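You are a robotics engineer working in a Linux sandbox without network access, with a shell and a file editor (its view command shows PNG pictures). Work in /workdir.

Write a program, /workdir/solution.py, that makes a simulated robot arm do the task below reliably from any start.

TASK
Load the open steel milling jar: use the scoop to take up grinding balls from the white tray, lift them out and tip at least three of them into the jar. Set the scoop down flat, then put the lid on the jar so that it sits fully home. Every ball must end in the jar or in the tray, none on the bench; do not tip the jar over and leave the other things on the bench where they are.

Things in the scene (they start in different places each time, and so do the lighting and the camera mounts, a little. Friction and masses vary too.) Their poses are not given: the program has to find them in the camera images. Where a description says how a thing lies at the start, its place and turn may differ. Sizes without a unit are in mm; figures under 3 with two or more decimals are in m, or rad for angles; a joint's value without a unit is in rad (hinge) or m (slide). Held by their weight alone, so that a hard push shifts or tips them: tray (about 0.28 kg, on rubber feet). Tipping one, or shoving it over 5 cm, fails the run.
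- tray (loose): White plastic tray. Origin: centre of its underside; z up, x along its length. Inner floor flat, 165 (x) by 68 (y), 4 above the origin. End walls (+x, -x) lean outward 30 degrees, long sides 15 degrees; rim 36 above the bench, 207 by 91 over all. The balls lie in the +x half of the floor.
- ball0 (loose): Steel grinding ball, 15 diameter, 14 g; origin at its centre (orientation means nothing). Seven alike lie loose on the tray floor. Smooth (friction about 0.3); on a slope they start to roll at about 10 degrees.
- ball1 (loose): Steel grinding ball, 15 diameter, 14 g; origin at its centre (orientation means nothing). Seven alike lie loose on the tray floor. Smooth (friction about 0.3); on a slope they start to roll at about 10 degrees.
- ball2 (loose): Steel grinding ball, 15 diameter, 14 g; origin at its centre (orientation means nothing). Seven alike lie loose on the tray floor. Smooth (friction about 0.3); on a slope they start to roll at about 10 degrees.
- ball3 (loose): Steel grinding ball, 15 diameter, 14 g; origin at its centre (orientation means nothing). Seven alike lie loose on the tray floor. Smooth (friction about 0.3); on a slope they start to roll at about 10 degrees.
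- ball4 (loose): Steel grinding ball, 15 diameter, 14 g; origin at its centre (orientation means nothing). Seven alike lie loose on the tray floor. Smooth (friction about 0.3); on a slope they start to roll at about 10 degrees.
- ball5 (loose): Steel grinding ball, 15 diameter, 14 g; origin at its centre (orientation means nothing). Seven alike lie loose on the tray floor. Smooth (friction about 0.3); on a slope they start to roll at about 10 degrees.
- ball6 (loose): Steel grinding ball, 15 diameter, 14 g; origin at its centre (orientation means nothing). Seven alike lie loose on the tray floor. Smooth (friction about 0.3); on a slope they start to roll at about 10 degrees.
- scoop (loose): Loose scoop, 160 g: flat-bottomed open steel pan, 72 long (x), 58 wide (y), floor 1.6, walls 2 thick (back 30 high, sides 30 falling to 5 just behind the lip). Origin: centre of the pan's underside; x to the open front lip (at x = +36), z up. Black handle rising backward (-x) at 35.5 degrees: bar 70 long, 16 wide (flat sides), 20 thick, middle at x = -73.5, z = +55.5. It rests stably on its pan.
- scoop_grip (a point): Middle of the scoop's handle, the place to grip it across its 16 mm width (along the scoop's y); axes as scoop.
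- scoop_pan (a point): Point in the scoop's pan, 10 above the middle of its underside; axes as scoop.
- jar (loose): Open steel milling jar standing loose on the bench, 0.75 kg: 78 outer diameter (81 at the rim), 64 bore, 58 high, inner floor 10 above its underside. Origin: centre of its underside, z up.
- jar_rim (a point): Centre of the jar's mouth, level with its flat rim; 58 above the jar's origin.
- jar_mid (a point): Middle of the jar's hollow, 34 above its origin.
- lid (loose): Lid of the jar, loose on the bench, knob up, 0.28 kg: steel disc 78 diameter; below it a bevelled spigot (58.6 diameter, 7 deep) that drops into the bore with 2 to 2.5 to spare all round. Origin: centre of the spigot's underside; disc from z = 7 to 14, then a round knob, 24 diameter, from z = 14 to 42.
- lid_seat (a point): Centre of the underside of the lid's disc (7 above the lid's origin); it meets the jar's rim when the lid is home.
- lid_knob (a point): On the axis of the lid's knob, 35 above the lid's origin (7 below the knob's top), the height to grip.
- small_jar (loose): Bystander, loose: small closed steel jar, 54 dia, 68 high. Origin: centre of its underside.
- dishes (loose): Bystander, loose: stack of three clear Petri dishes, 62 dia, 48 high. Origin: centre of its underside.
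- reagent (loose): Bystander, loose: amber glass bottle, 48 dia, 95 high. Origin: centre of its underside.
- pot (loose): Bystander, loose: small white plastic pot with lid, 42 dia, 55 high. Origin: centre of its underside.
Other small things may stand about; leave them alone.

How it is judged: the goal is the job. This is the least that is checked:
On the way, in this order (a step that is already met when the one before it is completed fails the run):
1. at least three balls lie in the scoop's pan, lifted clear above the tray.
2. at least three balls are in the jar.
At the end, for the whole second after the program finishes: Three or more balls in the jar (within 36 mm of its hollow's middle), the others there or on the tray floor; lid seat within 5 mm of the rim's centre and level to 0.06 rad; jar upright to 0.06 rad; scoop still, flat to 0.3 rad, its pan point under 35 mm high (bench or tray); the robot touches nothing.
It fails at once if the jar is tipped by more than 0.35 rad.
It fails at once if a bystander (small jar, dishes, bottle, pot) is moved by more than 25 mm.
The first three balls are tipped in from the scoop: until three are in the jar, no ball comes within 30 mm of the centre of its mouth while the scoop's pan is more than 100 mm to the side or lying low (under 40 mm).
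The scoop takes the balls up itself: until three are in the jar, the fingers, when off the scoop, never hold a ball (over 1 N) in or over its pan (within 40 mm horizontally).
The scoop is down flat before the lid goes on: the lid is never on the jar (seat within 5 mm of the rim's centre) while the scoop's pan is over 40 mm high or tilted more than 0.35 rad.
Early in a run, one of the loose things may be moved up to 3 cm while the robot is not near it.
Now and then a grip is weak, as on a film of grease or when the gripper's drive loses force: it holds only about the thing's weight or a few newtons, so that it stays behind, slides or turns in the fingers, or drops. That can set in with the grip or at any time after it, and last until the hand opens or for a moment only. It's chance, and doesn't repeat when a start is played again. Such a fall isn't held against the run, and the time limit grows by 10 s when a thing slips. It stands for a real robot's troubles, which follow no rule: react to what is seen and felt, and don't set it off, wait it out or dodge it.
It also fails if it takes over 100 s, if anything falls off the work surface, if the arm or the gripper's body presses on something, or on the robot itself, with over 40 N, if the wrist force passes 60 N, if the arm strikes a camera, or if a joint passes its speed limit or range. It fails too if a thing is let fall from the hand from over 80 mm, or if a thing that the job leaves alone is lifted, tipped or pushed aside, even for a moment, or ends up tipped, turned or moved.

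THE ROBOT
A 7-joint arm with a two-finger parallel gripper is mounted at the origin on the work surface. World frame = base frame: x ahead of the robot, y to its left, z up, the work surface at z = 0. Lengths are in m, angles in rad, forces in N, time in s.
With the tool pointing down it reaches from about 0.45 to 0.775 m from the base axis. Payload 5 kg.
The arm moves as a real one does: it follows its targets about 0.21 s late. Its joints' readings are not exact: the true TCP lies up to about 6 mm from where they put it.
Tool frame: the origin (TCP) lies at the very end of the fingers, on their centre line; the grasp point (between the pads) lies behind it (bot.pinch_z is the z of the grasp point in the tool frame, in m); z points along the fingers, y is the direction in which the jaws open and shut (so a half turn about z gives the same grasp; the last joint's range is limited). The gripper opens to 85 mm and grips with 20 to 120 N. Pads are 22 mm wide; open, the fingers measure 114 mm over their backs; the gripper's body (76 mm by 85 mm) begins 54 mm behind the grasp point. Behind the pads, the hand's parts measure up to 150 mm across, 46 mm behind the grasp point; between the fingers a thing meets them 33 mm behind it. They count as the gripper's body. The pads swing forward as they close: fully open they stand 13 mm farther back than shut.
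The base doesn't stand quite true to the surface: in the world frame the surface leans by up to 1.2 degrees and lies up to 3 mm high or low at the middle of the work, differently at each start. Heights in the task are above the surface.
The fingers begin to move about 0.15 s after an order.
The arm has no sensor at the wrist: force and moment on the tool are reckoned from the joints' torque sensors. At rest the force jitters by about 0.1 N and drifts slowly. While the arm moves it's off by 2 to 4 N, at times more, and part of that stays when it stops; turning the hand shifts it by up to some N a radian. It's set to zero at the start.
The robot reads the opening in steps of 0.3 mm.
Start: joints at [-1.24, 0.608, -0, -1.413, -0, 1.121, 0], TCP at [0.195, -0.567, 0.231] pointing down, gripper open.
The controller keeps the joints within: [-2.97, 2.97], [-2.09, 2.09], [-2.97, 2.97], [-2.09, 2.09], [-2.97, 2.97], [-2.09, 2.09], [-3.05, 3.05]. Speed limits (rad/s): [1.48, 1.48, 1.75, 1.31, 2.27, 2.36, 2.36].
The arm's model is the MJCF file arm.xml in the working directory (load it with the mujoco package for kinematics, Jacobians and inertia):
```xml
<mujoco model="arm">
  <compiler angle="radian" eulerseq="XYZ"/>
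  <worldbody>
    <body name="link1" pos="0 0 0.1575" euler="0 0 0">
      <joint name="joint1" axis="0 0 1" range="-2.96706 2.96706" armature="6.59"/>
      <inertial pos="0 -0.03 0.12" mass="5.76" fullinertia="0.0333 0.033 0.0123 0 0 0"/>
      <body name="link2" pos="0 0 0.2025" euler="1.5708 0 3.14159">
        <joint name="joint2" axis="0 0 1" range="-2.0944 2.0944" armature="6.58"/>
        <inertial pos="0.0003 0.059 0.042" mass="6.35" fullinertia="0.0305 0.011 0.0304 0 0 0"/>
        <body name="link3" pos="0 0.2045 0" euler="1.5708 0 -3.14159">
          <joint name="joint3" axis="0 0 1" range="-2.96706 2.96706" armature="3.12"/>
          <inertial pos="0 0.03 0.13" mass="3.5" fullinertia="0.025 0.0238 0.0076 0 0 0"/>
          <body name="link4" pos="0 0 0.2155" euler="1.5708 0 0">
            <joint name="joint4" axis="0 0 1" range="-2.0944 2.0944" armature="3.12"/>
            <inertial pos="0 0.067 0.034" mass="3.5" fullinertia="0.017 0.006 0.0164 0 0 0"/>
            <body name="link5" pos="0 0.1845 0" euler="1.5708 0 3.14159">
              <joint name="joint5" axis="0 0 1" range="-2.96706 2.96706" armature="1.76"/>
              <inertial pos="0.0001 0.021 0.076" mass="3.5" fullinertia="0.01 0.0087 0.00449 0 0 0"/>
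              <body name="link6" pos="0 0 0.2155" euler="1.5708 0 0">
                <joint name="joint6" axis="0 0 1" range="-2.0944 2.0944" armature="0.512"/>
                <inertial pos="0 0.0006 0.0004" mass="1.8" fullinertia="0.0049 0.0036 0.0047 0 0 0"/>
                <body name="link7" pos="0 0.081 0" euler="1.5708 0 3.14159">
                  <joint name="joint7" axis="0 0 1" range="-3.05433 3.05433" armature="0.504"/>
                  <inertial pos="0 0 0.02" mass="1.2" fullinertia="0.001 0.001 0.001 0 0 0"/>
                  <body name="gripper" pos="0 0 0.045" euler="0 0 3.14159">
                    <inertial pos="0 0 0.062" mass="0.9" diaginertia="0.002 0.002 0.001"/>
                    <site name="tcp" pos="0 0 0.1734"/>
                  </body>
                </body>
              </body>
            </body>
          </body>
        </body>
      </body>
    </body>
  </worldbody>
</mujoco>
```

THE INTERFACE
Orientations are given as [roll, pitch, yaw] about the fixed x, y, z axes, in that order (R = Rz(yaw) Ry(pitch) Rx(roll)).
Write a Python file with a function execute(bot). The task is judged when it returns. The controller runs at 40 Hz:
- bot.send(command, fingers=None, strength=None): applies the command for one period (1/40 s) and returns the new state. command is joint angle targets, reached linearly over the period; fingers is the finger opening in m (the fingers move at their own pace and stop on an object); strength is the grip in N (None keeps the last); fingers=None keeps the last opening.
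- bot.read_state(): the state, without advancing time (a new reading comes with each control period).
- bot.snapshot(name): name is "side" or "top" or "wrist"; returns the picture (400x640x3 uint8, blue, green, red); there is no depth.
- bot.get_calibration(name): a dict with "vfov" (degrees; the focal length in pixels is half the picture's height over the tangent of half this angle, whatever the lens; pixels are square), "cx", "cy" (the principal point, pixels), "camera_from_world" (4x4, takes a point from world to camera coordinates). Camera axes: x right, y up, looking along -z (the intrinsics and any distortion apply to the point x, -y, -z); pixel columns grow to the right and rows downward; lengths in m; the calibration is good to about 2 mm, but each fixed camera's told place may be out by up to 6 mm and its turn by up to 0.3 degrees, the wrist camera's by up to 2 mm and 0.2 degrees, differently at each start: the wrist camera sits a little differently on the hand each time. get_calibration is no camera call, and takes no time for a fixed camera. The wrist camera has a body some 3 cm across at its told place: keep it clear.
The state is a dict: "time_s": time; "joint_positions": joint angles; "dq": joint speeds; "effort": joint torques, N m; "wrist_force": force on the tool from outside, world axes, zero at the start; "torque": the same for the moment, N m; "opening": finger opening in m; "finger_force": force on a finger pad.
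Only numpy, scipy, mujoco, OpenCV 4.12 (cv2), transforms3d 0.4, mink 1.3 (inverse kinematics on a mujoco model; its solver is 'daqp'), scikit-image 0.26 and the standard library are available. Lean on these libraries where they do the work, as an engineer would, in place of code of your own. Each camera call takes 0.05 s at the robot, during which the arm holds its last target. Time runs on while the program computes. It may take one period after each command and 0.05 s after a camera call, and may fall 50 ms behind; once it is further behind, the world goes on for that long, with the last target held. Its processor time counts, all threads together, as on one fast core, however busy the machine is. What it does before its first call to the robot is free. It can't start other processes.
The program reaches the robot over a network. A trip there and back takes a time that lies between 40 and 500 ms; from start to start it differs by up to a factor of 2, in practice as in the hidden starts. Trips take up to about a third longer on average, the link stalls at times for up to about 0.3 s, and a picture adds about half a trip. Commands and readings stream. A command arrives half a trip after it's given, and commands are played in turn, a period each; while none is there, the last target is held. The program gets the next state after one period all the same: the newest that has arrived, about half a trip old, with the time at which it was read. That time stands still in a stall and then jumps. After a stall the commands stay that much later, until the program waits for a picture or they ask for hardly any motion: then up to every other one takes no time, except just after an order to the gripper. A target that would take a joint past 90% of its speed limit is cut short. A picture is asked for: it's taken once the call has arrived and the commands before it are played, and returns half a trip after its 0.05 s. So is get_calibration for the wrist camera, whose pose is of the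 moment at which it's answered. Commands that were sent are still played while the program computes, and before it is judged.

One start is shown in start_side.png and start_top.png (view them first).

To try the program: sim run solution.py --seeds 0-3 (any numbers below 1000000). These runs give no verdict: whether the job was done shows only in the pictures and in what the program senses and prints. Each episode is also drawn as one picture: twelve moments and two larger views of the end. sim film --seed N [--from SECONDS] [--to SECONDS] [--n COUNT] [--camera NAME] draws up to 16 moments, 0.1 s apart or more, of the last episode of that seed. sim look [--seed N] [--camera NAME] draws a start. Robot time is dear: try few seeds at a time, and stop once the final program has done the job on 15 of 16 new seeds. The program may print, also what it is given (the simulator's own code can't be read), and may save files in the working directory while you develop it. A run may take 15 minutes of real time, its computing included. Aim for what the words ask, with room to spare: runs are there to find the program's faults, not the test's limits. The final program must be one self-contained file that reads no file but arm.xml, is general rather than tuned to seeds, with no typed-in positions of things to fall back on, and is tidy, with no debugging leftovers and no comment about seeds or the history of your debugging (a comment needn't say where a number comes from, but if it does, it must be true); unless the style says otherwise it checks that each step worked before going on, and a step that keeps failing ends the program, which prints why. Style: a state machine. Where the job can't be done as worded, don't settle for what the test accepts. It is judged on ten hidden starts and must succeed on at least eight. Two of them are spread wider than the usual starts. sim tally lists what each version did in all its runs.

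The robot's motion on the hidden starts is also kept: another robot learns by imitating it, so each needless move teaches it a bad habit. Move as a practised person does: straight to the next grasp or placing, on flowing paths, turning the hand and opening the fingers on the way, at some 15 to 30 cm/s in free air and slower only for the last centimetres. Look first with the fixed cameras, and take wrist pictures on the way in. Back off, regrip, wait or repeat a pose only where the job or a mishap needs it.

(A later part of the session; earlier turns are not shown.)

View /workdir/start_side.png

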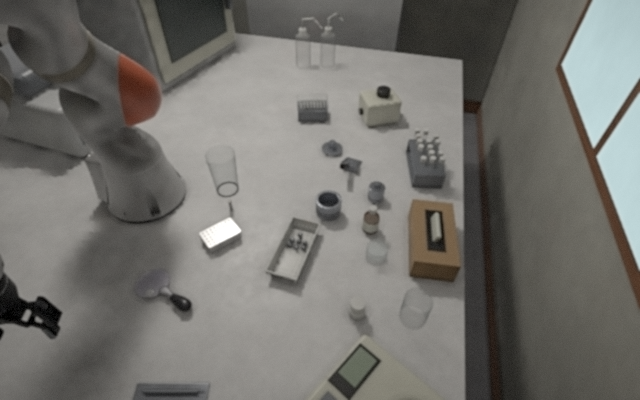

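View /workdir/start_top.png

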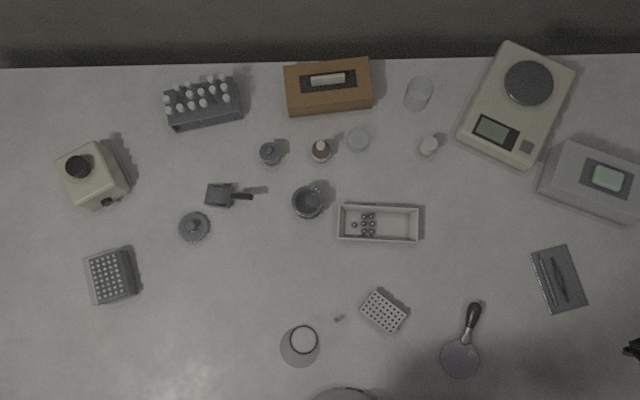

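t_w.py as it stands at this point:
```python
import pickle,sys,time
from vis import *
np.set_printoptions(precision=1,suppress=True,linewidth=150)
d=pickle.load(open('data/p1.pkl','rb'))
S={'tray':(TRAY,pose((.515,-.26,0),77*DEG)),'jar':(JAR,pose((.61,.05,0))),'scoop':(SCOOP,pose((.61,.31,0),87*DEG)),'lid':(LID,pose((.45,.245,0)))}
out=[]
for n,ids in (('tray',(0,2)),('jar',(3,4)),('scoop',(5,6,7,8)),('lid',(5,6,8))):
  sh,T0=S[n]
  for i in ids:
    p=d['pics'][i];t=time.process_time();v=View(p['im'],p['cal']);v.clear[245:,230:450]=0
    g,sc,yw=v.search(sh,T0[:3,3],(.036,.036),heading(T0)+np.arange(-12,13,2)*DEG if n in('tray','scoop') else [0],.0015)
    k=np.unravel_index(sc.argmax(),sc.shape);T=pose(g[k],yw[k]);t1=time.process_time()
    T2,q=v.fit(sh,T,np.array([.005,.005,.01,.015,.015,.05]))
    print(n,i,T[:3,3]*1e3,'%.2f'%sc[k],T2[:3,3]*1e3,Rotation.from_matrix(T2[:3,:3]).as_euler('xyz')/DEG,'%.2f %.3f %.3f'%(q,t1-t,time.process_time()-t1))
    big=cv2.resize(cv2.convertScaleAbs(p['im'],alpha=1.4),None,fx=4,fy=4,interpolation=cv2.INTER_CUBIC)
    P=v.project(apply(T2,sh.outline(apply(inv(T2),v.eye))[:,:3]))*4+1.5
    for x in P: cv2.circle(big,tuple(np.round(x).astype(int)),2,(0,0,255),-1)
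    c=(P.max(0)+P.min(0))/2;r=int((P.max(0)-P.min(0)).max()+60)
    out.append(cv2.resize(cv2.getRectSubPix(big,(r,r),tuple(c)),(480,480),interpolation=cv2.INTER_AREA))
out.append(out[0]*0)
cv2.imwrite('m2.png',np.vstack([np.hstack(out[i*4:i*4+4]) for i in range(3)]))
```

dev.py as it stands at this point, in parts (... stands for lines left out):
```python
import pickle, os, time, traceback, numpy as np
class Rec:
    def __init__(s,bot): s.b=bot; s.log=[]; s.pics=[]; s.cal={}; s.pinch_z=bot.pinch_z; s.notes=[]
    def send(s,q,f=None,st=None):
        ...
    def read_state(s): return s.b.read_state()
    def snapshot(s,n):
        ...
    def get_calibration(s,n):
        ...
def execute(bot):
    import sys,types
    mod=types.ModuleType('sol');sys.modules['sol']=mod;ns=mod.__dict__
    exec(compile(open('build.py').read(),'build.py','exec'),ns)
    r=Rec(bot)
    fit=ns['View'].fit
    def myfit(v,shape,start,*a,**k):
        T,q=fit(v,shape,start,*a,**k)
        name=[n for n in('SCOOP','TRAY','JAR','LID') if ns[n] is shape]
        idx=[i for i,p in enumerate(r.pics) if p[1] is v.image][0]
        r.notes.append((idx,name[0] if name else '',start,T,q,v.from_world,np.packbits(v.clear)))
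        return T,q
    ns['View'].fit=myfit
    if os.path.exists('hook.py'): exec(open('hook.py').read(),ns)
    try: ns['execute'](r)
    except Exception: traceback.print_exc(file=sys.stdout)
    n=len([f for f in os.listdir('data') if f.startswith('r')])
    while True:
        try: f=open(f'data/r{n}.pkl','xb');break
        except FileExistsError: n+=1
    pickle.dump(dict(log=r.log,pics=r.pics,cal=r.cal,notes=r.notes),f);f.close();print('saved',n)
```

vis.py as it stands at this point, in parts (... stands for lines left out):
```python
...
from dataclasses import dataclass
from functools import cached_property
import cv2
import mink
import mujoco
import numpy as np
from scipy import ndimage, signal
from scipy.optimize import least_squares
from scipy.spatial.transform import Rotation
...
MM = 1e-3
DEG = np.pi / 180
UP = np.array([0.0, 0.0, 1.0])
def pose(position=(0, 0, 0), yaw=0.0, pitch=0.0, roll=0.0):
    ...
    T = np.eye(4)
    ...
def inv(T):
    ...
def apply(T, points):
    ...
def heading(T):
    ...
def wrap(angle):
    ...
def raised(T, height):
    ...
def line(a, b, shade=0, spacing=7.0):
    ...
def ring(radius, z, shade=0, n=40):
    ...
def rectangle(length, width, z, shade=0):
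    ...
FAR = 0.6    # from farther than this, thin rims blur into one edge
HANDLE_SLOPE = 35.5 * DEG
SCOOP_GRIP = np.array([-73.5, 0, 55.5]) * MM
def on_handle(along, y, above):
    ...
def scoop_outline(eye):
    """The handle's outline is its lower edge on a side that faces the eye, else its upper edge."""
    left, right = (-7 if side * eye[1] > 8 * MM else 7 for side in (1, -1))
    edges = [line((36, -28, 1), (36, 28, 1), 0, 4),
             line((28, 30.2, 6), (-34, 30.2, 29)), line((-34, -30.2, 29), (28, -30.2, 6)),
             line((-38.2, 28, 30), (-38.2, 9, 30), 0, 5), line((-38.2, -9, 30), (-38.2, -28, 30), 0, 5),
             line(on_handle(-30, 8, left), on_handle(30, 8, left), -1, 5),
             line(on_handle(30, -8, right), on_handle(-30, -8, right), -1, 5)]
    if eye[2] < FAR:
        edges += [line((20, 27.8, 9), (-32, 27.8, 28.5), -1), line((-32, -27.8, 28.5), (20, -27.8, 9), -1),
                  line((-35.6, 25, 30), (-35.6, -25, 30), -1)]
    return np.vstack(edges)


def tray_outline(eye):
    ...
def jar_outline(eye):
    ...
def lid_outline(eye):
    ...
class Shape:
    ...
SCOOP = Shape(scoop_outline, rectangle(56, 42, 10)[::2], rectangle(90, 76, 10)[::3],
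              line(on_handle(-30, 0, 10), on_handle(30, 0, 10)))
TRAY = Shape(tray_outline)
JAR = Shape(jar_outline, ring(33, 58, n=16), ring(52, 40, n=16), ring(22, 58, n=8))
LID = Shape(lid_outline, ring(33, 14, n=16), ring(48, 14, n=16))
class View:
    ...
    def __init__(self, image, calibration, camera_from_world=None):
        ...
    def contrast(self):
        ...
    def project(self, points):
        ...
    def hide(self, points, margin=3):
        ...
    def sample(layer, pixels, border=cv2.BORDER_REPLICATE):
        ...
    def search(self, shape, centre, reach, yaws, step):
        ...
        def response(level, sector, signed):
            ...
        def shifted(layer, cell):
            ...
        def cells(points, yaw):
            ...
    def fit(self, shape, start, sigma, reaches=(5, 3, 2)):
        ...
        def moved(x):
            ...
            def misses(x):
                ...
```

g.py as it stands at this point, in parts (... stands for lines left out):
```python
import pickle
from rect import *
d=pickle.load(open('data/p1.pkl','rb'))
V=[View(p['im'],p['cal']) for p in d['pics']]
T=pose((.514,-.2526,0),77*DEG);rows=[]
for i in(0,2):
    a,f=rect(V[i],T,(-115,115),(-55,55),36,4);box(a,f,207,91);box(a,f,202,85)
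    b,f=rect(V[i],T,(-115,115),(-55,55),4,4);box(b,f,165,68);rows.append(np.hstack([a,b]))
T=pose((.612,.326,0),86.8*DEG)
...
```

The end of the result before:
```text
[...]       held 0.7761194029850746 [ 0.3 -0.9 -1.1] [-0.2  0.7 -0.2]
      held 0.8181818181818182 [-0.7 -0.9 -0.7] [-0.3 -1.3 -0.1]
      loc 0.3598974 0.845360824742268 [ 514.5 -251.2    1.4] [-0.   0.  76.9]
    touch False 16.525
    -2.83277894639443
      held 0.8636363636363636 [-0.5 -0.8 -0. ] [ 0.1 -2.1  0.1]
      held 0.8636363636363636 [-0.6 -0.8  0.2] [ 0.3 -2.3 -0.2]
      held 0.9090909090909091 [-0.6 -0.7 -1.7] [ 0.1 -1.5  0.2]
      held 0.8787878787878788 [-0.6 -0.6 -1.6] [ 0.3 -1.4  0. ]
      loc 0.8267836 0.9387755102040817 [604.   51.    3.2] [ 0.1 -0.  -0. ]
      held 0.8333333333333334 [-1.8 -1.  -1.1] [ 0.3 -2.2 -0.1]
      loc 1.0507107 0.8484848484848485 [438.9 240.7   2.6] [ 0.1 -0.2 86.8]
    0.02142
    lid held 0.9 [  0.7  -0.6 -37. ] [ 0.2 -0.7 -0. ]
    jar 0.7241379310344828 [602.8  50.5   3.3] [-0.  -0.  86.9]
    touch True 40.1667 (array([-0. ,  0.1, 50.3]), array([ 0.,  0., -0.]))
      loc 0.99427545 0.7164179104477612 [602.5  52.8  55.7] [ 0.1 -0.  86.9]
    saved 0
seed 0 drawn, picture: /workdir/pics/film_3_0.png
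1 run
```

```bash
cd /workdir; cat > show.py <<'E'
import pickle,sys,cv2,numpy as np
src=open('build.py').read();import types;mod=types.ModuleType('sol');sys.modules['sol']=mod;exec(src,mod.__dict__);globals().update({k:v for k,v in mod.__dict__.items() if not k.startswith('__')})
def load(n): return pickle.load(open(f'data/r{n}.pkl','rb'))
def drawn(d,i,k=2,marks=True):
    n,im,st,_=d['pics'][i];big=cv2.resize(cv2.convertScaleAbs(im,alpha=1.3),None,fx=k,fy=k,interpolation=cv2.INTER_CUBIC)
    for idx,name,start,T,q,fw,clear in d['notes']:
        if idx==i and name and marks:
            v=View(im,d['cal'][n][0],fw);cl=np.unpackbits(clear).reshape(400,640)
            for x in v.project(apply(T,globals()[name].outline(apply(inv(T),v.eye))[:,:3])):
                u=np.clip(np.round(x).astype(int),0,(639,399))
                if cl[u[1],u[0]]: cv2.circle(big,tuple(np.round(x*k+(k-1)/2).astype(int)),1,(0,0,255),-1)
    return big
def sheet(ims,w):
    ims=ims+[ims[0]*0]*(-len(ims)%w);return np.vstack([np.hstack(ims[i:i+w]) for i in range(0,len(ims),w)])
if __name__=='__main__':
    d=load(sys.argv[1]);ims=[]
    for i,p in enumerate(d['pics']):
        if len(sys.argv)>2 and str(i) not in sys.argv[2:]: continue
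        b=drawn(d,i)
        b=cv2.resize(b[0:640,360:960],(480,512),interpolation=cv2.INTER_AREA) if p[0]=='wrist' else cv2.resize(b[100:700,250:1050],(480,512),interpolation=cv2.INTER_AREA)
        cv2.putText(b,f"{i} t={p[2]['time_s']:.1f}",(5,20),0,.6,(0,255,255),2);ims.append(b)
    cv2.imwrite('m.png',sheet(ims,4))
E
python show.py 0
cat > plot.py <<'E'
from show import *
d=load(sys.argv[1]);t0,t1=(float(x) for x in sys.argv[2:4]) if len(sys.argv)>3 else (0,999)
m=mujoco.MjModel.from_xml_path('arm.xml');D=mujoco.MjData(m)
def fk(q):
    D.qpos[:]=q;mujoco.mj_kinematics(m,D);return D.site_xpos[0].copy(),D.site_xmat[0].reshape(3,3).copy()
L=[x for x in d['log'] if t0<=x[2]['time_s']<=t1];t=np.array([s['time_s'] for _,_,s in L])
P=np.array([fk(s['joint_positions'])[0] for _,_,s in L]);C=np.array([fk(q)[0] for q,_,s in L])
def speed(s):
    fk(s['joint_positions']);mujoco.mj_comPos(m,D);J=np.zeros((3,7));mujoco.mj_jacSite(m,D,J,None,0);return np.linalg.norm(J@s['dq'])
ch={'z mm':np.c_[P[:,2],C[:,2]]*1e3,'speed':np.array([[speed(s)] for _,_,s in L]),'Fxy':np.array([s['wrist_force'][:2]-L[0][2]['wrist_force'][:2] for _,_,s in L]),'Fz':np.array([s['wrist_force'][2:] for _,_,s in L]),'eff567':np.array([s['effort'][4:]-L[0][2]['effort'][4:] for _,_,s in L]),'open':np.array([[s['opening']*1e3] for _,_,s in L]),'ff':np.array([[s['finger_force']] for _,_,s in L])}
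W,H=1800,190;out=[]
for k,y in ch.items():
    im=np.full((H,W,3),255,'u1');lo,hi=y.min(),y.max()+1e-6;X=(60+(t-t[0])/(t[-1]-t[0])*(W-70))
    for tt in np.arange(np.ceil(t[0]),t[-1],1 if t[-1]-t[0]<30 else 2):
        x=int(60+(tt-t[0])/(t[-1]-t[0])*(W-70));cv2.line(im,(x,0),(x,H),(220,220,220));cv2.putText(im,'%d'%tt,(x,H-3),0,.4,(0,0,0))
    for v in np.linspace(lo,hi,5):
        yy=int(H-15-(v-lo)/(hi-lo)*(H-30));cv2.line(im,(55,yy),(W,yy),(230,230,230));cv2.putText(im,'%.2f'%v,(0,yy),0,.4,(0,0,0))
    for j in range(y.shape[1]): cv2.polylines(im,[np.c_[X,H-15-(y[:,j]-lo)/(hi-lo)*(H-30)].astype(np.int32)],False,[(200,0,0),(0,0,220),(0,150,0)][j],1,cv2.LINE_AA)
    cv2.putText(im,k,(70,14),0,.5,(0,0,0));out.append(im)
cv2.imwrite('p.png',np.vstack(out))
E
python plot.py 0 6 43
```

View /workdir/m.png

View /workdir/p.png

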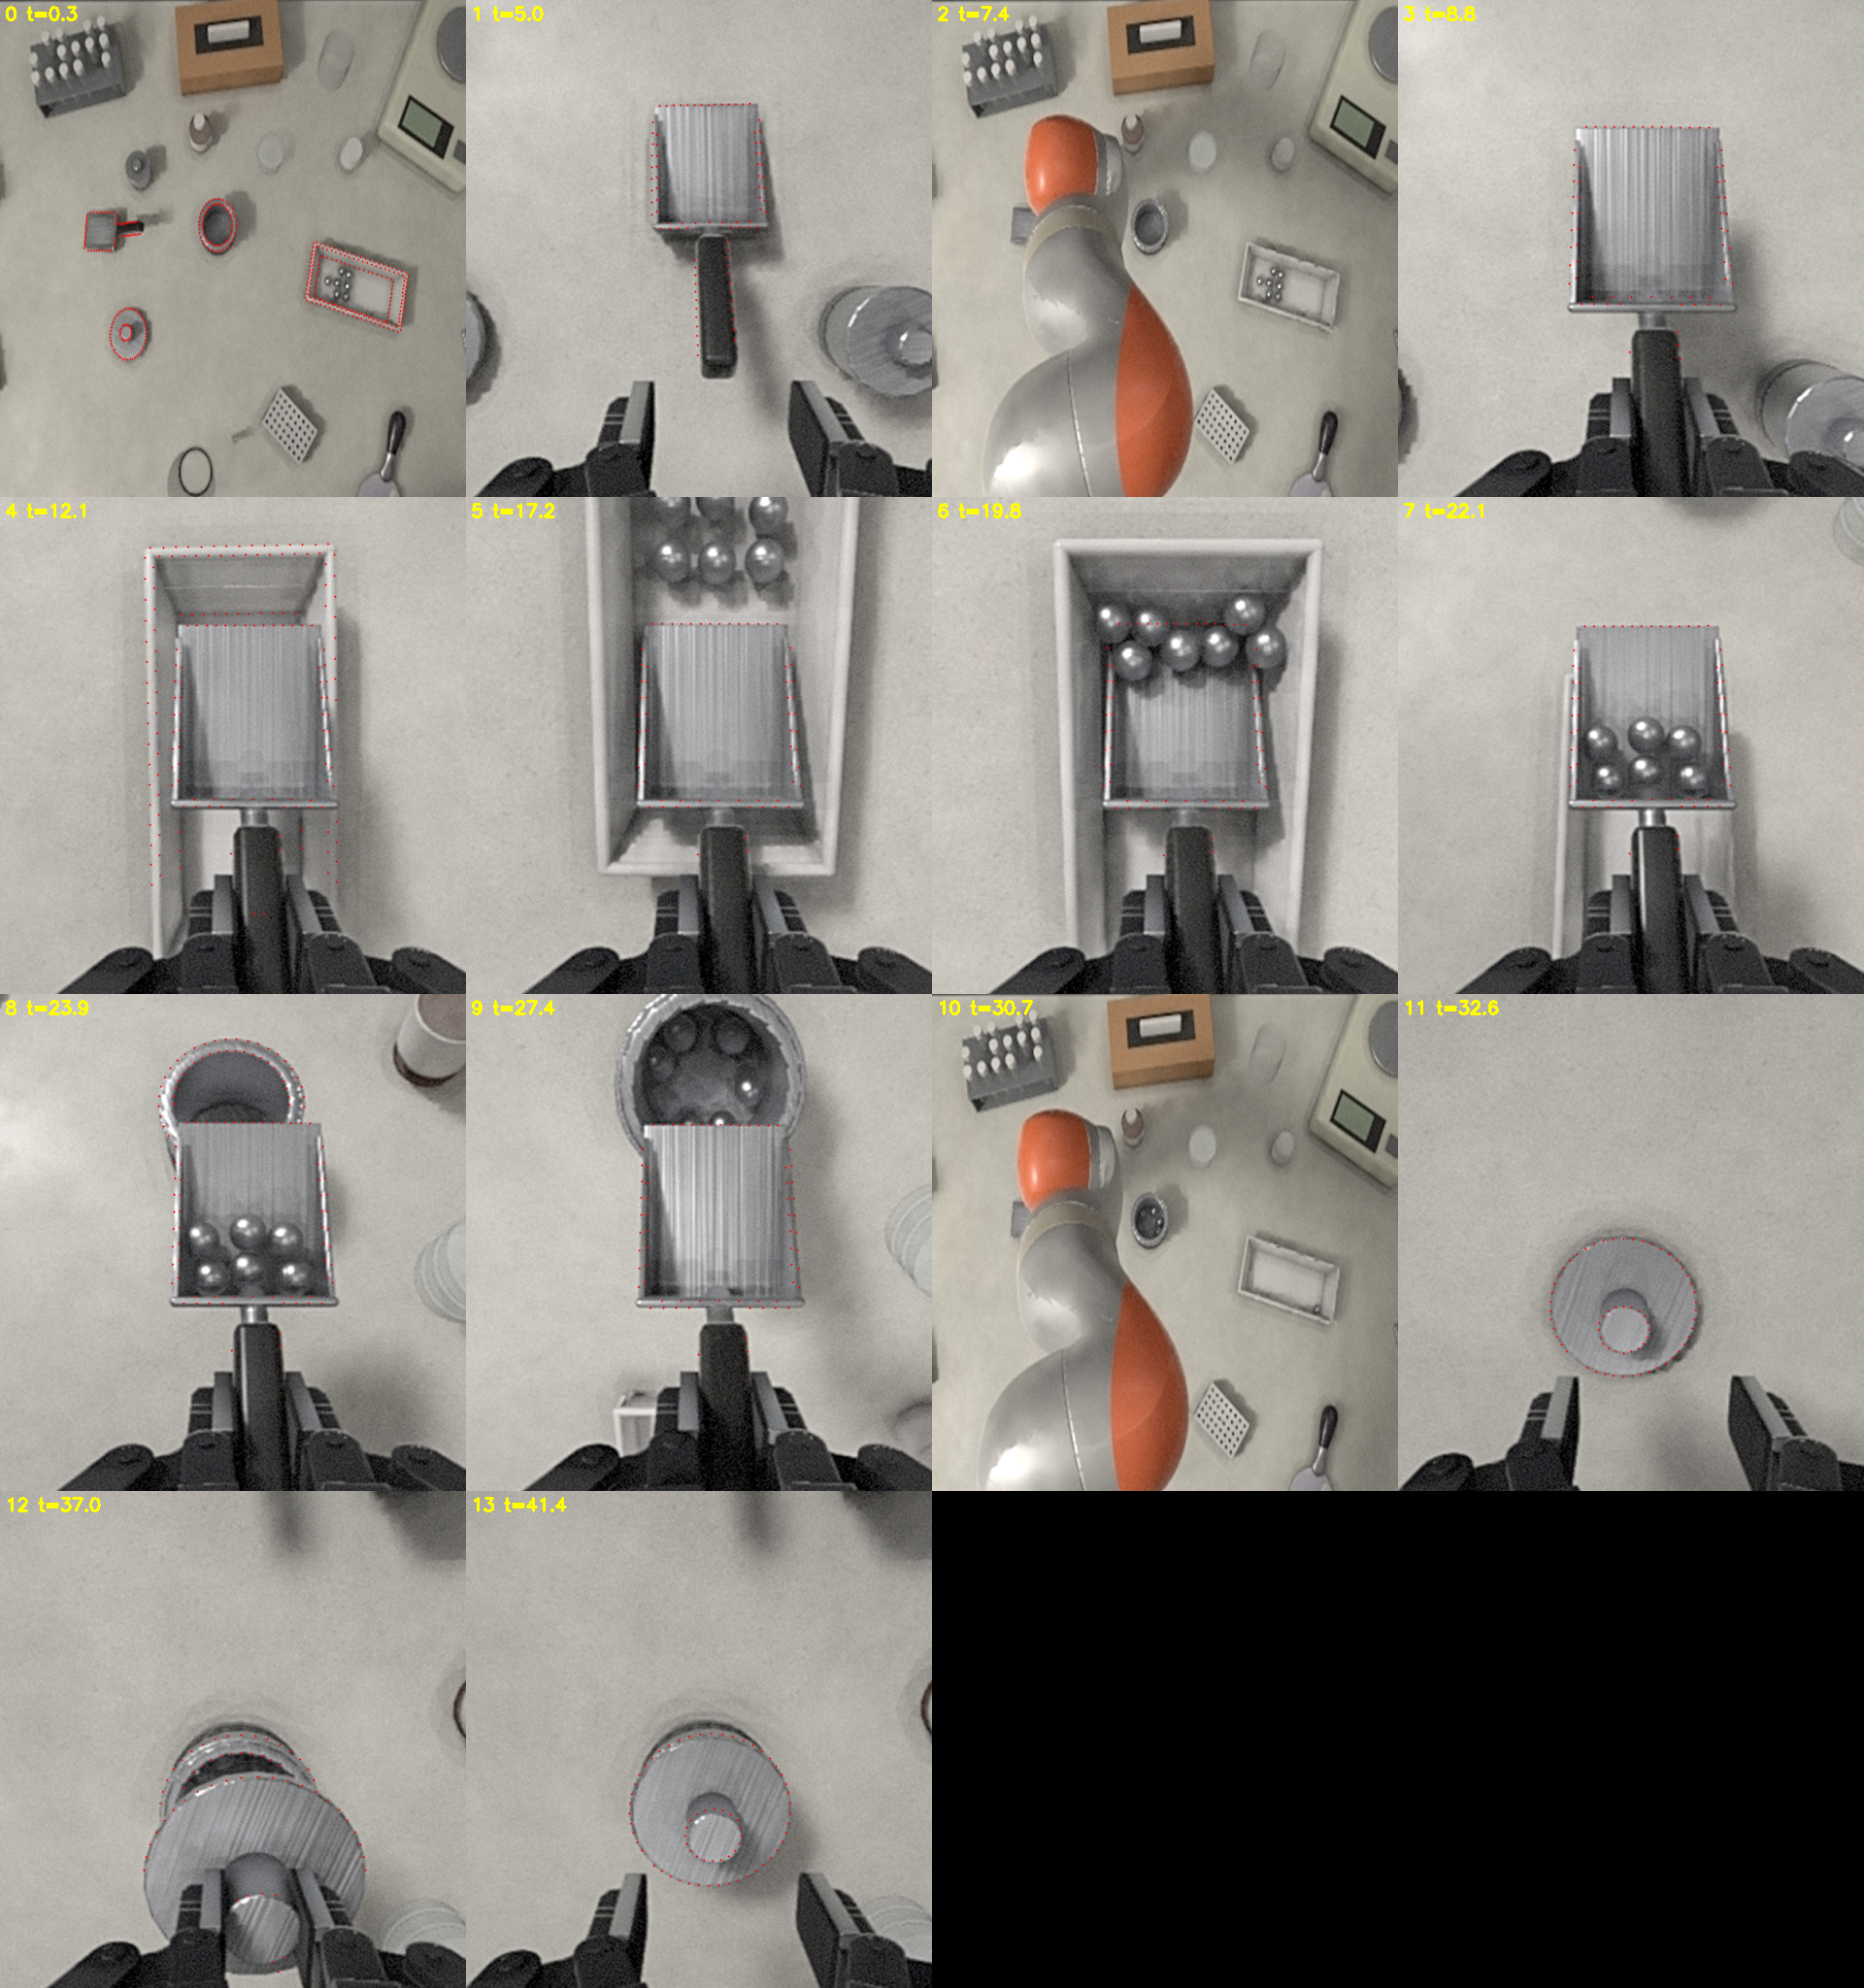

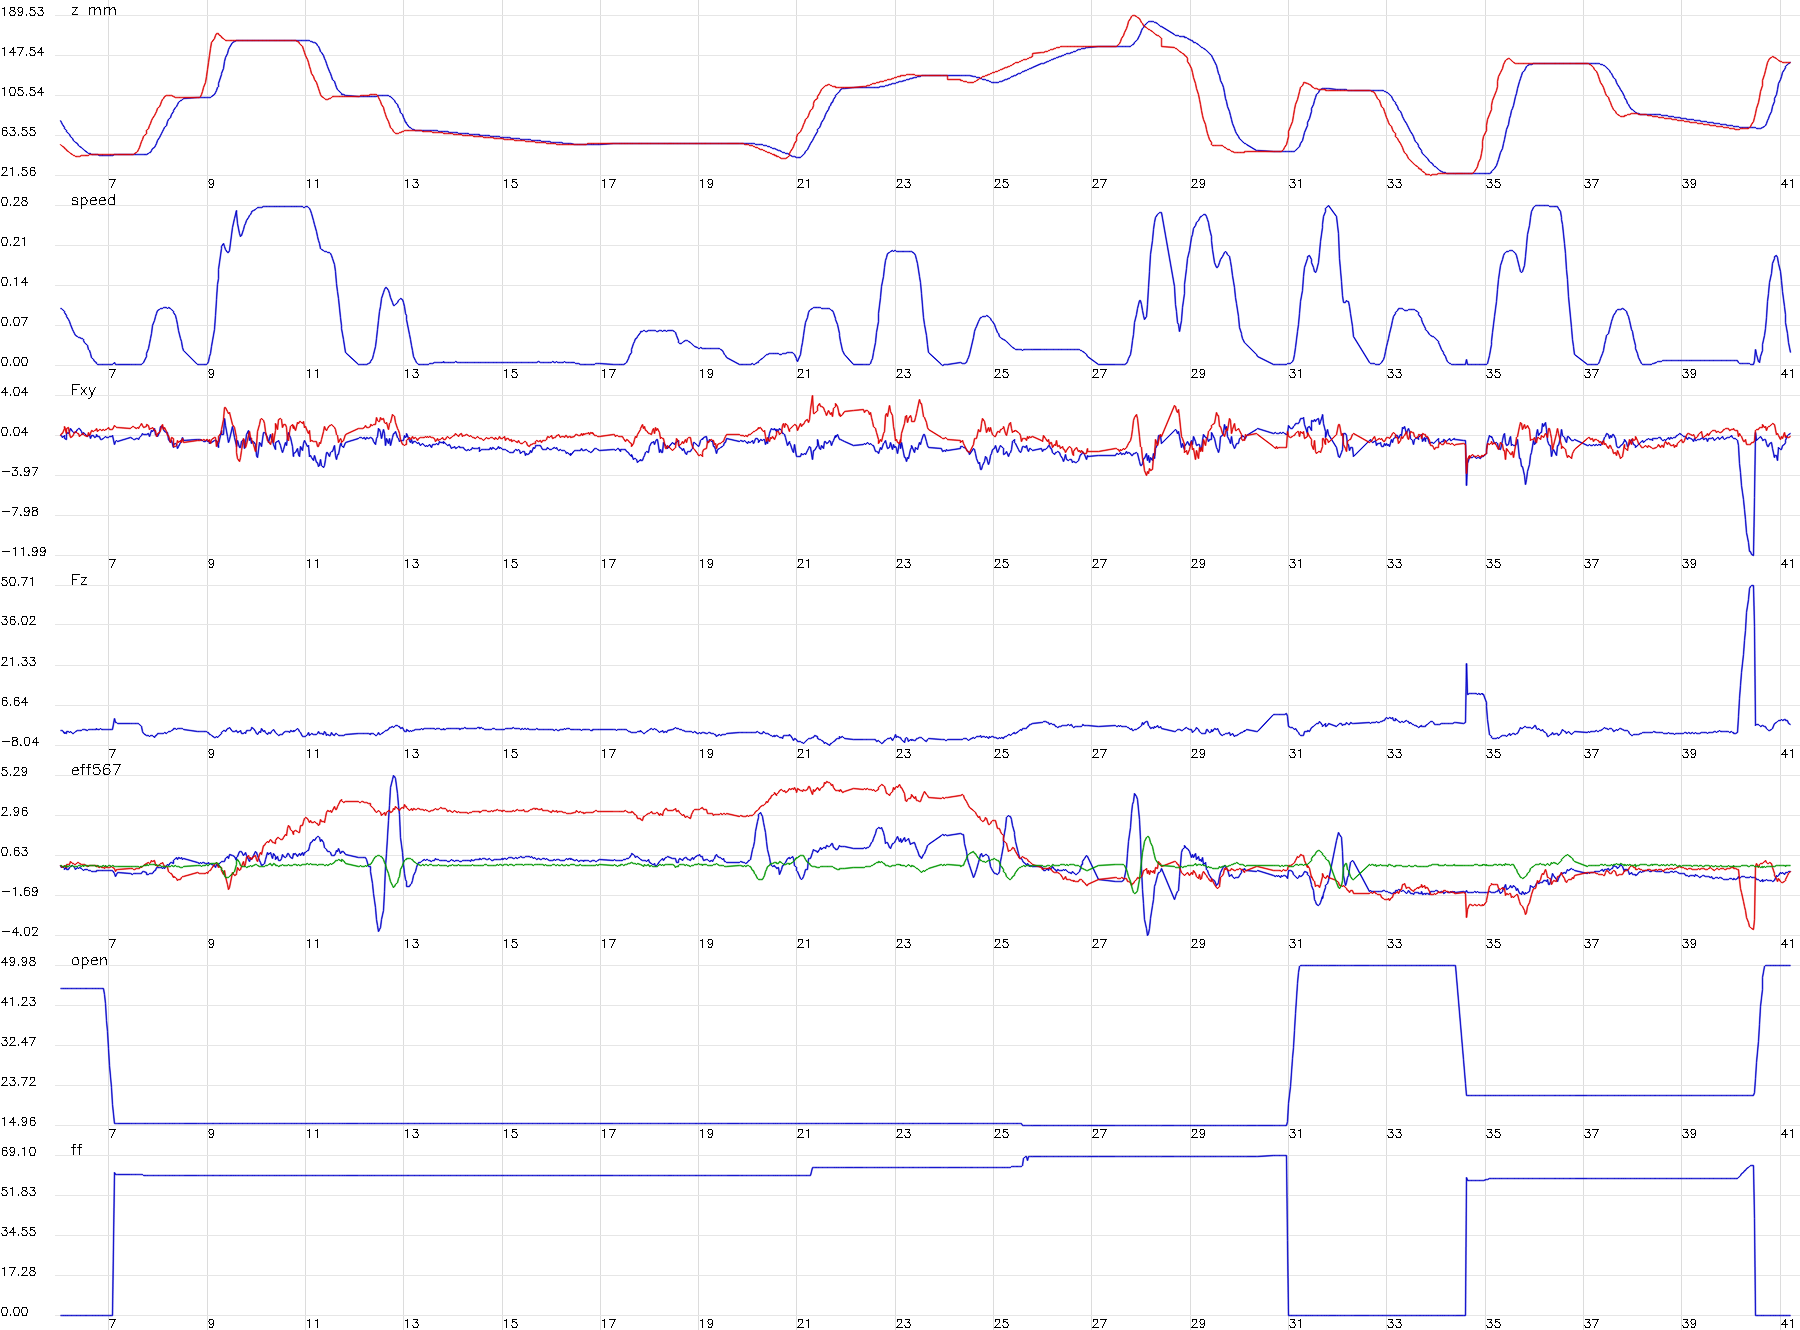

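```bash
cd /workdir; python plot.py 0 12.5 21; cat > g.py <<'E'
from show import *
d=load(0)
Y=[n[3] for n in d['notes'] if n[1]=='TRAY'][1]
ims=[]
for i in (4,5,6):
    n=[n for n in d['notes'] if n[0]==i and n[1]=='SCOOP'][0]
    v=View(d['pics'][i][1],d['cal']['wrist'][0],n[5]);v.clear=np.unpackbits(n[6]).reshape(400,640);v.hide(apply(n[3],PAN))
    T,q=v.fit(TRAY,Y,sig(5,8,.3,2),(6,4,3,2));print(i,q,*fmt(T),'lip',*fmt(inv(T)@n[3]@LIP))
    d['notes'].append((i,'TRAY',Y,T,q,n[5],np.packbits(v.clear)))
    ims.append(drawn(d,i,4)[0:1200,940:1660])
cv2.imwrite('m.png',np.hstack(ims))
E
python g.py
```

View /workdir/m.png

View /workdir/p.png

```text
4 0.8367346938775511 [ 514.5 -251.4    1.7] [-0.   0.  76.8] lip [56.2 -2.5 61.7] [-0.  -2.  -1.1]
5 0.8271604938271605 [ 514.2 -251.     1.1] [-0.  -0.1 76.7] lip [-5.8 -0.1 -0.9] [0.4 5.2 0.3]
6 0.9176470588235294 [ 514.3 -251.4    1.1] [-0.   0.1 76.9] lip [82.4 -0.  -0.6] [ 0.6  5.  -0.1]
```

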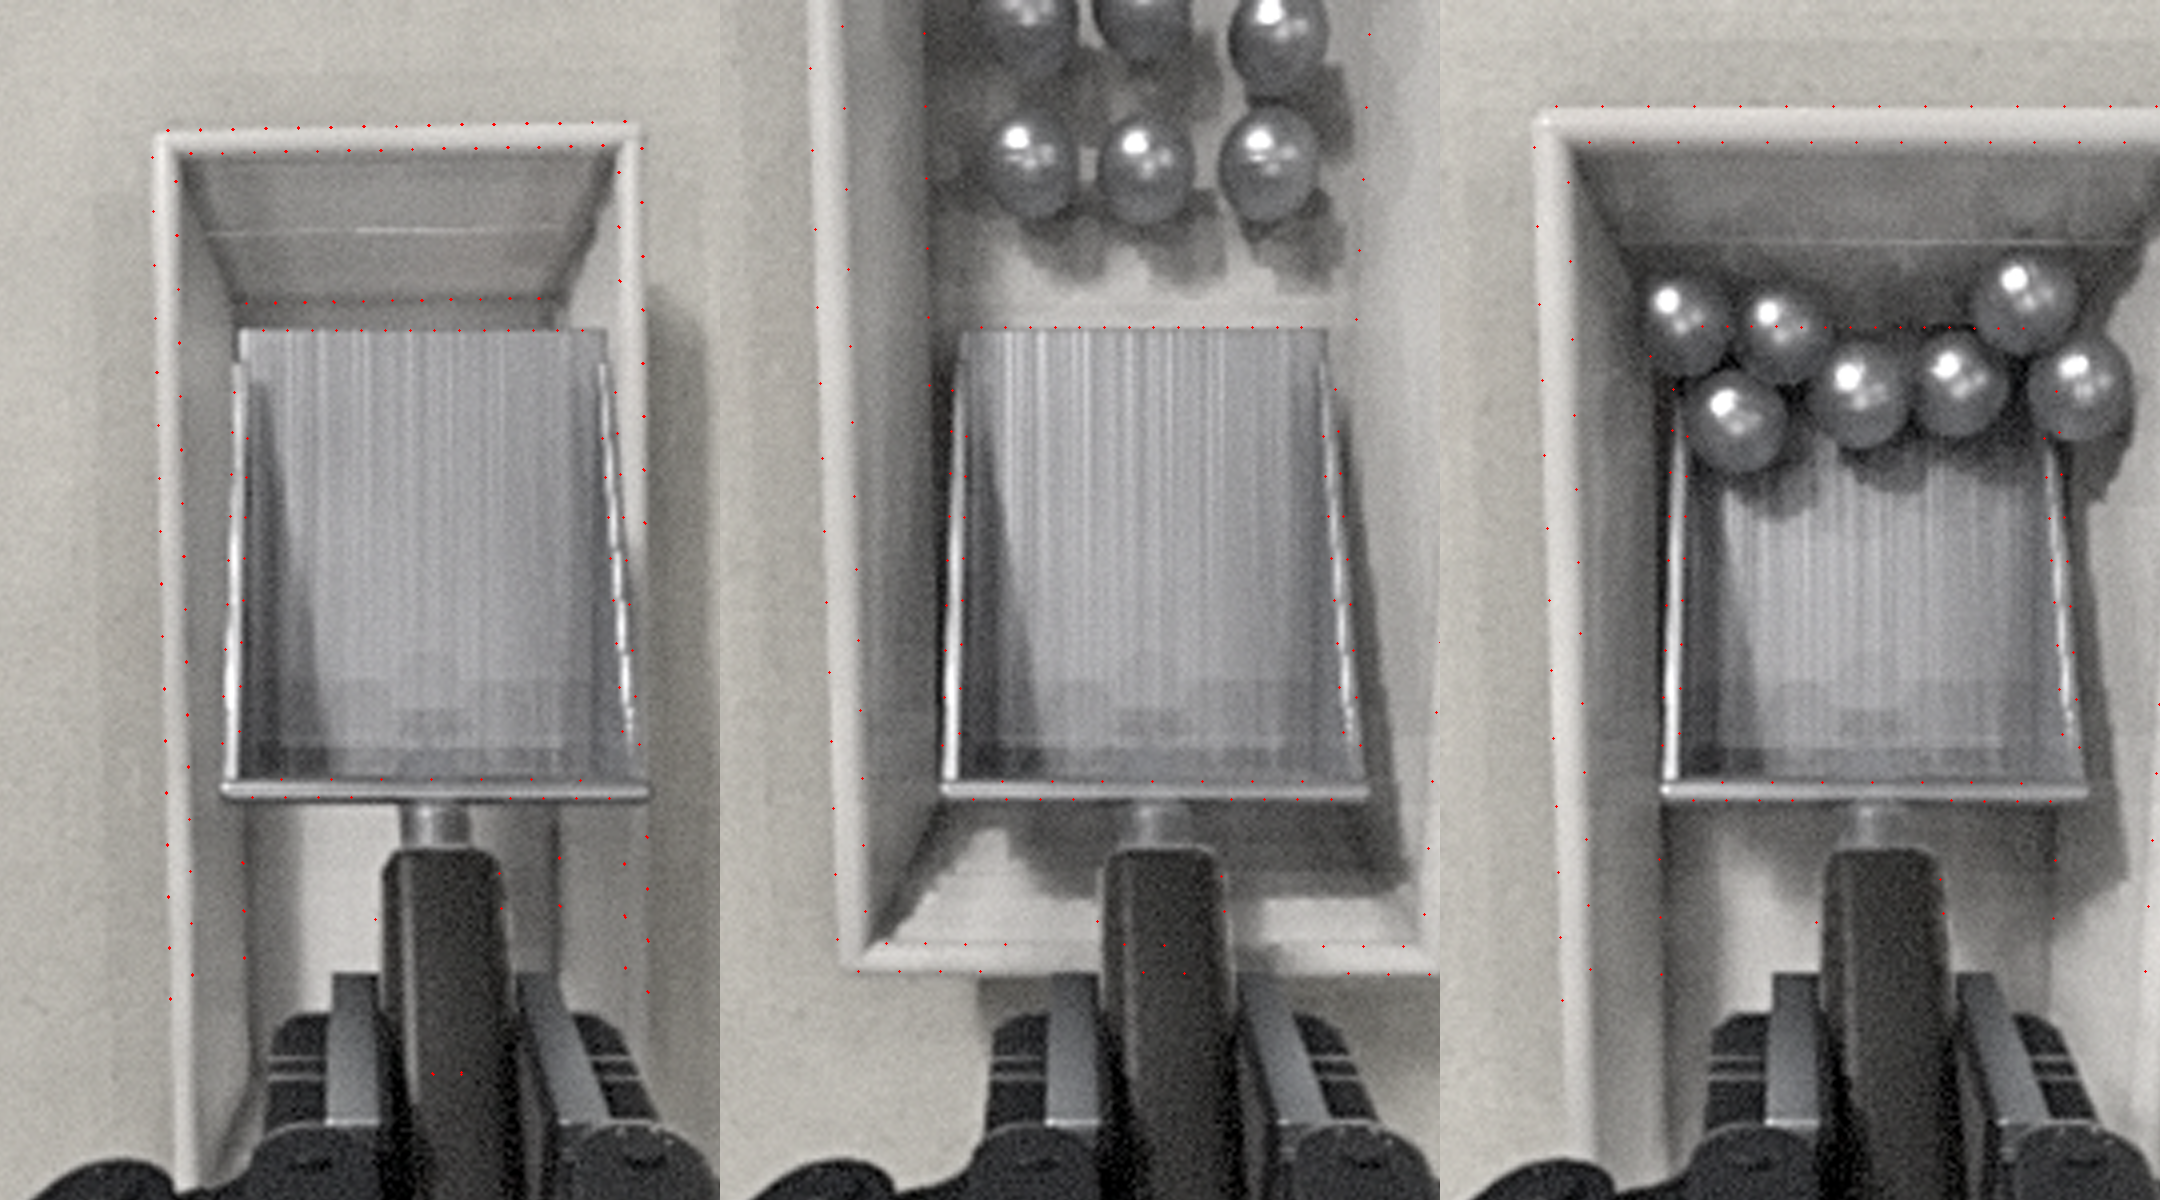

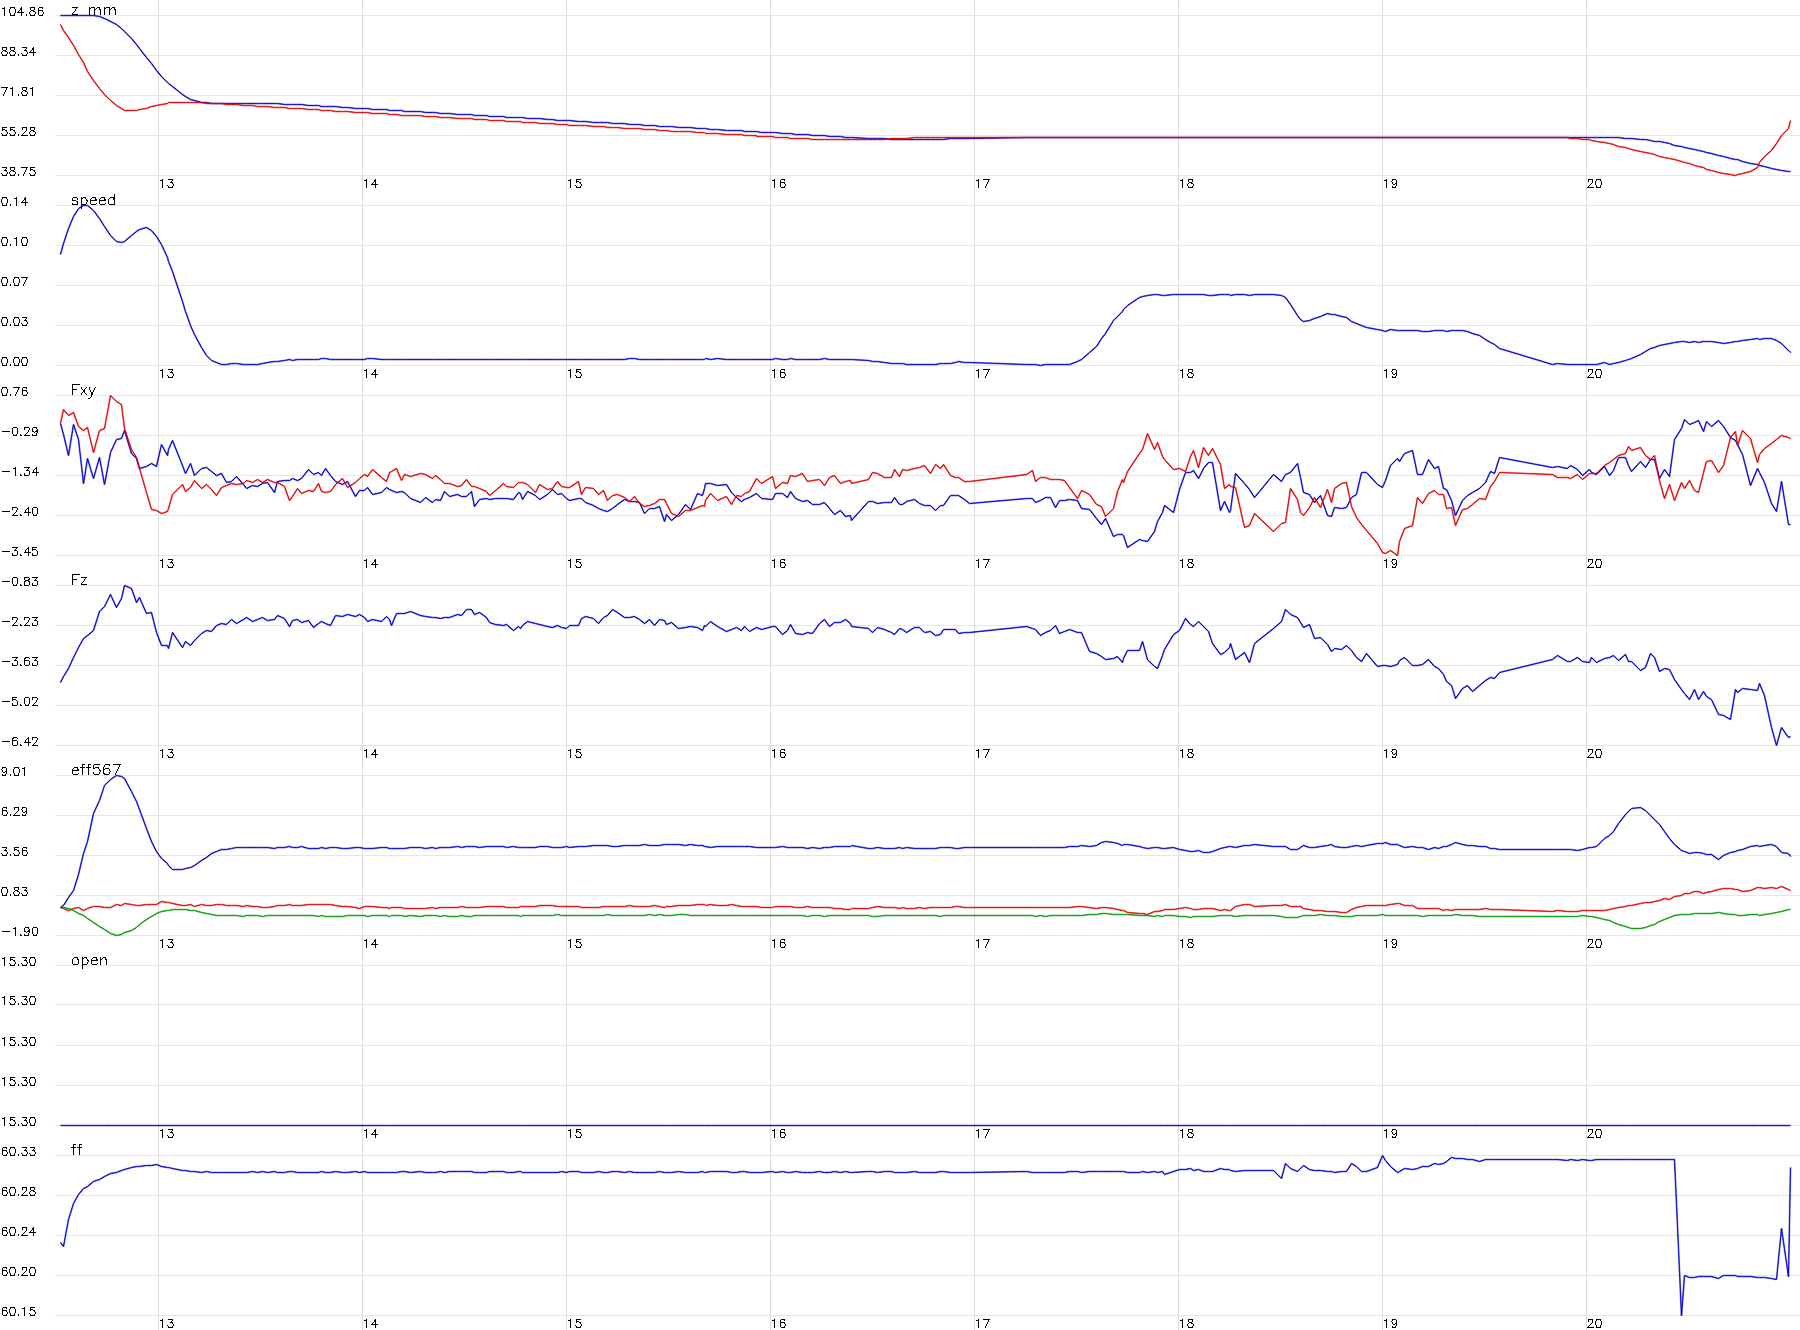

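```bash
cd /workdir; python - <<'E'
s=open('vis.py').read()
s=s.replace('''             line((28, 30.2, 6), (-34, 30.2, 29)), line((-34, -30.2, 29), (28, -30.2, 6)),
             line((-38.2, 28, 30), (-38.2, 9, 30), 0, 5), line((-38.2, -9, 30), (-38.2, -28, 30), 0, 5),''','''             line((28, 29.2, 6), (-34, 29.2, 29.5)), line((-34, -29.2, 29.5), (28, -29.2, 6)),
             line((-36.3, 28, 30), (-36.3, 9, 30), 0, 5), line((-36.3, -9, 30), (-36.3, -28, 30), 0, 5),''')
s=s.replace('''line((20, 27.8, 9), (-32, 27.8, 28.5), -1), line((-32, -27.8, 28.5), (20, -27.8, 9), -1),
                  line((-35.6, 25, 30), (-35.6, -25, 30), -1)]''','''line((20, 26.8, 9), (-32, 26.8, 29), -1), line((-32, -26.8, 29), (20, -26.8, 9), -1),
                  line((-33.7, 25, 30), (-33.7, -25, 30), -1)]''')
open('vis.py','w').write(s)
E
cat vis.py arm.py job0.py > build.py; python t_w.py | grep scoop
cat > g.py <<'E'
from show import *
np.set_printoptions(precision=1,suppress=True,linewidth=200)
d=load(0)
def prof(v,shape,T):
    e=shape.outline(apply(inv(T),v.eye));px=v.project(apply(T,e[:,:3]));al=v.project(apply(T,e[:,:3]+MM*e[:,3:6]))-px;al/=np.linalg.norm(al,axis=1,keepdims=True);left=np.c_[al[:,1],-al[:,0]]
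    o=np.arange(-3.5,3.6,.25);t=v.sample(v.tone,px[:,None]+o[:,None]*left[:,None]);r=t[:,4:]-t[:,:-4];o=o[2:-2]
    seen=v.sample(v.clear,px[:,None])[:,0]>0
    brk=np.r_[0,np.where((np.abs(np.diff(e[:,3:],axis=0)).sum(1)>.01)|(np.linalg.norm(np.diff(e[:,:3],axis=0),axis=1)>.012))[0]+1,len(e)];out=[]
    for a,b in zip(brk,brk[1:]):
        if not seen[a:b].any(): out.append('    --     ');continue
        m=r[a:b][seen[a:b]].mean(0);s=np.abs(m) if e[a,6]==0 else m*e[a,6];k=s.argmax();out.append('%5.2f(%5.2f)'%(o[k],m[k]))
    return ' '.join(out)
if __name__=='__main__':
  print('lip Lout Rout Bout1 Bout2 hL hR Lin Rin Bin')
  for idx,name,start,T,q,fw,clear in d['notes']:
    if name=='SCOOP' and idx>0:
        v=View(d['pics'][idx][1],d['cal']['wrist'][0],fw);v.clear=np.unpackbits(clear).reshape(400,640)
        T2,q=v.fit(SCOOP,T,sig(5,10,2,2));T2,q=v.fit(SCOOP,T2,sig(5,10,2,2));print(idx,'%.2f'%q,*fmt(inv(T@LIP)@T2@LIP),prof(v,SCOOP,T2))
  p=pickle.load(open('data/p1.pkl','rb'))['pics']
  for i in(1,2):
    v=View(p[i]['im'],p[i]['cal']);v.clear[245:,230:450]=0;T,q=v.fit(TRAY,pose((.514,-.252,0),77*DEG),sig(5,10,.2,1),(8,5,3,2));print(q,*fmt(T),prof(v,TRAY,T))
E
python g.py
```

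```text
scoop 5 [611.5 326.5   0. ] 1.29 [611.5 325.9   1.7] [ 0.3 -0.8 86.7] 0.61 0.073 0.018
scoop 6 [610.  326.5   0. ] 1.32 [610.9 325.8   1.5] [ 0.2 -0.2 86.4] 0.69 0.083 0.017
scoop 7 [610.  323.5   0. ] 1.50 [609.1 322.7   5.8] [ 0.  -0.5 86.4] 0.83 0.068 0.015
scoop 8 [611.5 325.    0. ] 0.96 [610.5 325.    3.7] [ 0.5 -0.5 87.3] 0.77 0.065 0.016
lip Lout Rout Bout1 Bout2 hL hR Lin Rin Bin
1 0.80 [ 1.  -1.5 -1.8] [-1.1 -4.4  0.7] -0.25(-0.07) -0.25(-0.24) -0.25( 0.16)  0.50( 0.29)  0.00( 0.33)  0.25(-0.39)  0.75(-0.29) -2.50(-0.27) -0.25(-0.09)  0.00(-0.14)
3 0.73 [-1.8 -0.2  4.9] [-1.   0.  -0.2] -0.25(-0.08)  3.00(-0.26)  1.75( 0.09)  0.00(-0.33)  0.25(-0.14)  3.00(-0.42)  0.75(-0.32) -0.75(-0.35) -0.25(-0.16) -3.00(-0.03)
4 0.80 [-0.5 -1.1  1.7] [ 0.1 -3.6 -0. ]  0.25( 0.11)  0.00(-0.34)  3.00(-0.13)  0.50( 0.31)  0.50( 0.27)  0.25(-0.45)  0.25(-0.22) -3.00(-0.17) -0.25(-0.18) -0.75(-0.16)
5 0.89 [-1.7  0.3  5.7] [-0.5  0.6 -0. ]  0.25(-0.08)  0.25( 0.52)  0.50( 0.20)  0.00( 0.30)  0.00( 0.26)     --       0.25(-0.20) -0.25(-0.36) -0.25(-0.17) -0.75(-0.13)
6 0.86 [-1.5  0.4  5.9] [-0.1  0.5 -0. ] -0.50(-0.07)  0.25( 0.44) -0.25( 0.18)  0.25( 0.28)  0.25( 0.25)     --       0.00(-0.24) -0.25(-0.34)  0.00(-0.13) -0.50(-0.16)
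7 0.77 [ 1.6 -0.3 -5.5] [ 0.8 -3.2  0.1] -0.25(-0.11)  0.00(-0.38)  0.00(-0.34)  0.25(-0.33)  0.25(-0.22)  0.25(-0.48)  0.00(-0.42) -3.00(-0.24) -3.00(-0.30) -3.00(-0.12)
8 0.71 [ 0.3  1.3 -0.9] [ 1.1  0.6 -0. ]  0.00( 0.24)  3.00(-0.29)  0.25(-0.36)  0.25(-0.36)  1.00(-0.24)  3.00(-0.46)  0.00(-0.54) -0.25(-0.40) -3.00(-0.24) -3.00(-0.18)
9 0.82 [ 0.2  0.8 -0.5] [ 0.5  1.3 -0.1]  0.00( 0.24)  0.25(-0.16) -2.75(-0.09)  0.50(-0.20) -0.25(-0.12)  2.50(-0.38) -0.25(-0.46) -1.25(-0.19) -1.25(-0.03) -0.75(-0.08)
0.8785714285714286 [ 513.6 -250.9   -6. ] [-0.   0.  76.8]  0.00( 0.18)  0.25( 0.08)  0.00( 0.09)     --       1.25(-0.04) -0.25(-0.12)  0.00(-0.12)     --      -0.25(-0.05) -0.75(-0.04)  0.00(-0.13)     --     
0.9008264462809917 [ 514.1 -251.1    1.4] [-0.  -0.  76.8]  0.00( 0.19)     --       0.00( 0.09)     --       1.00(-0.05)  0.25(-0.11)  0.00(-0.11)     --      -0.50(-0.05) -0.50(-0.06)  0.00(-0.12)     --
```

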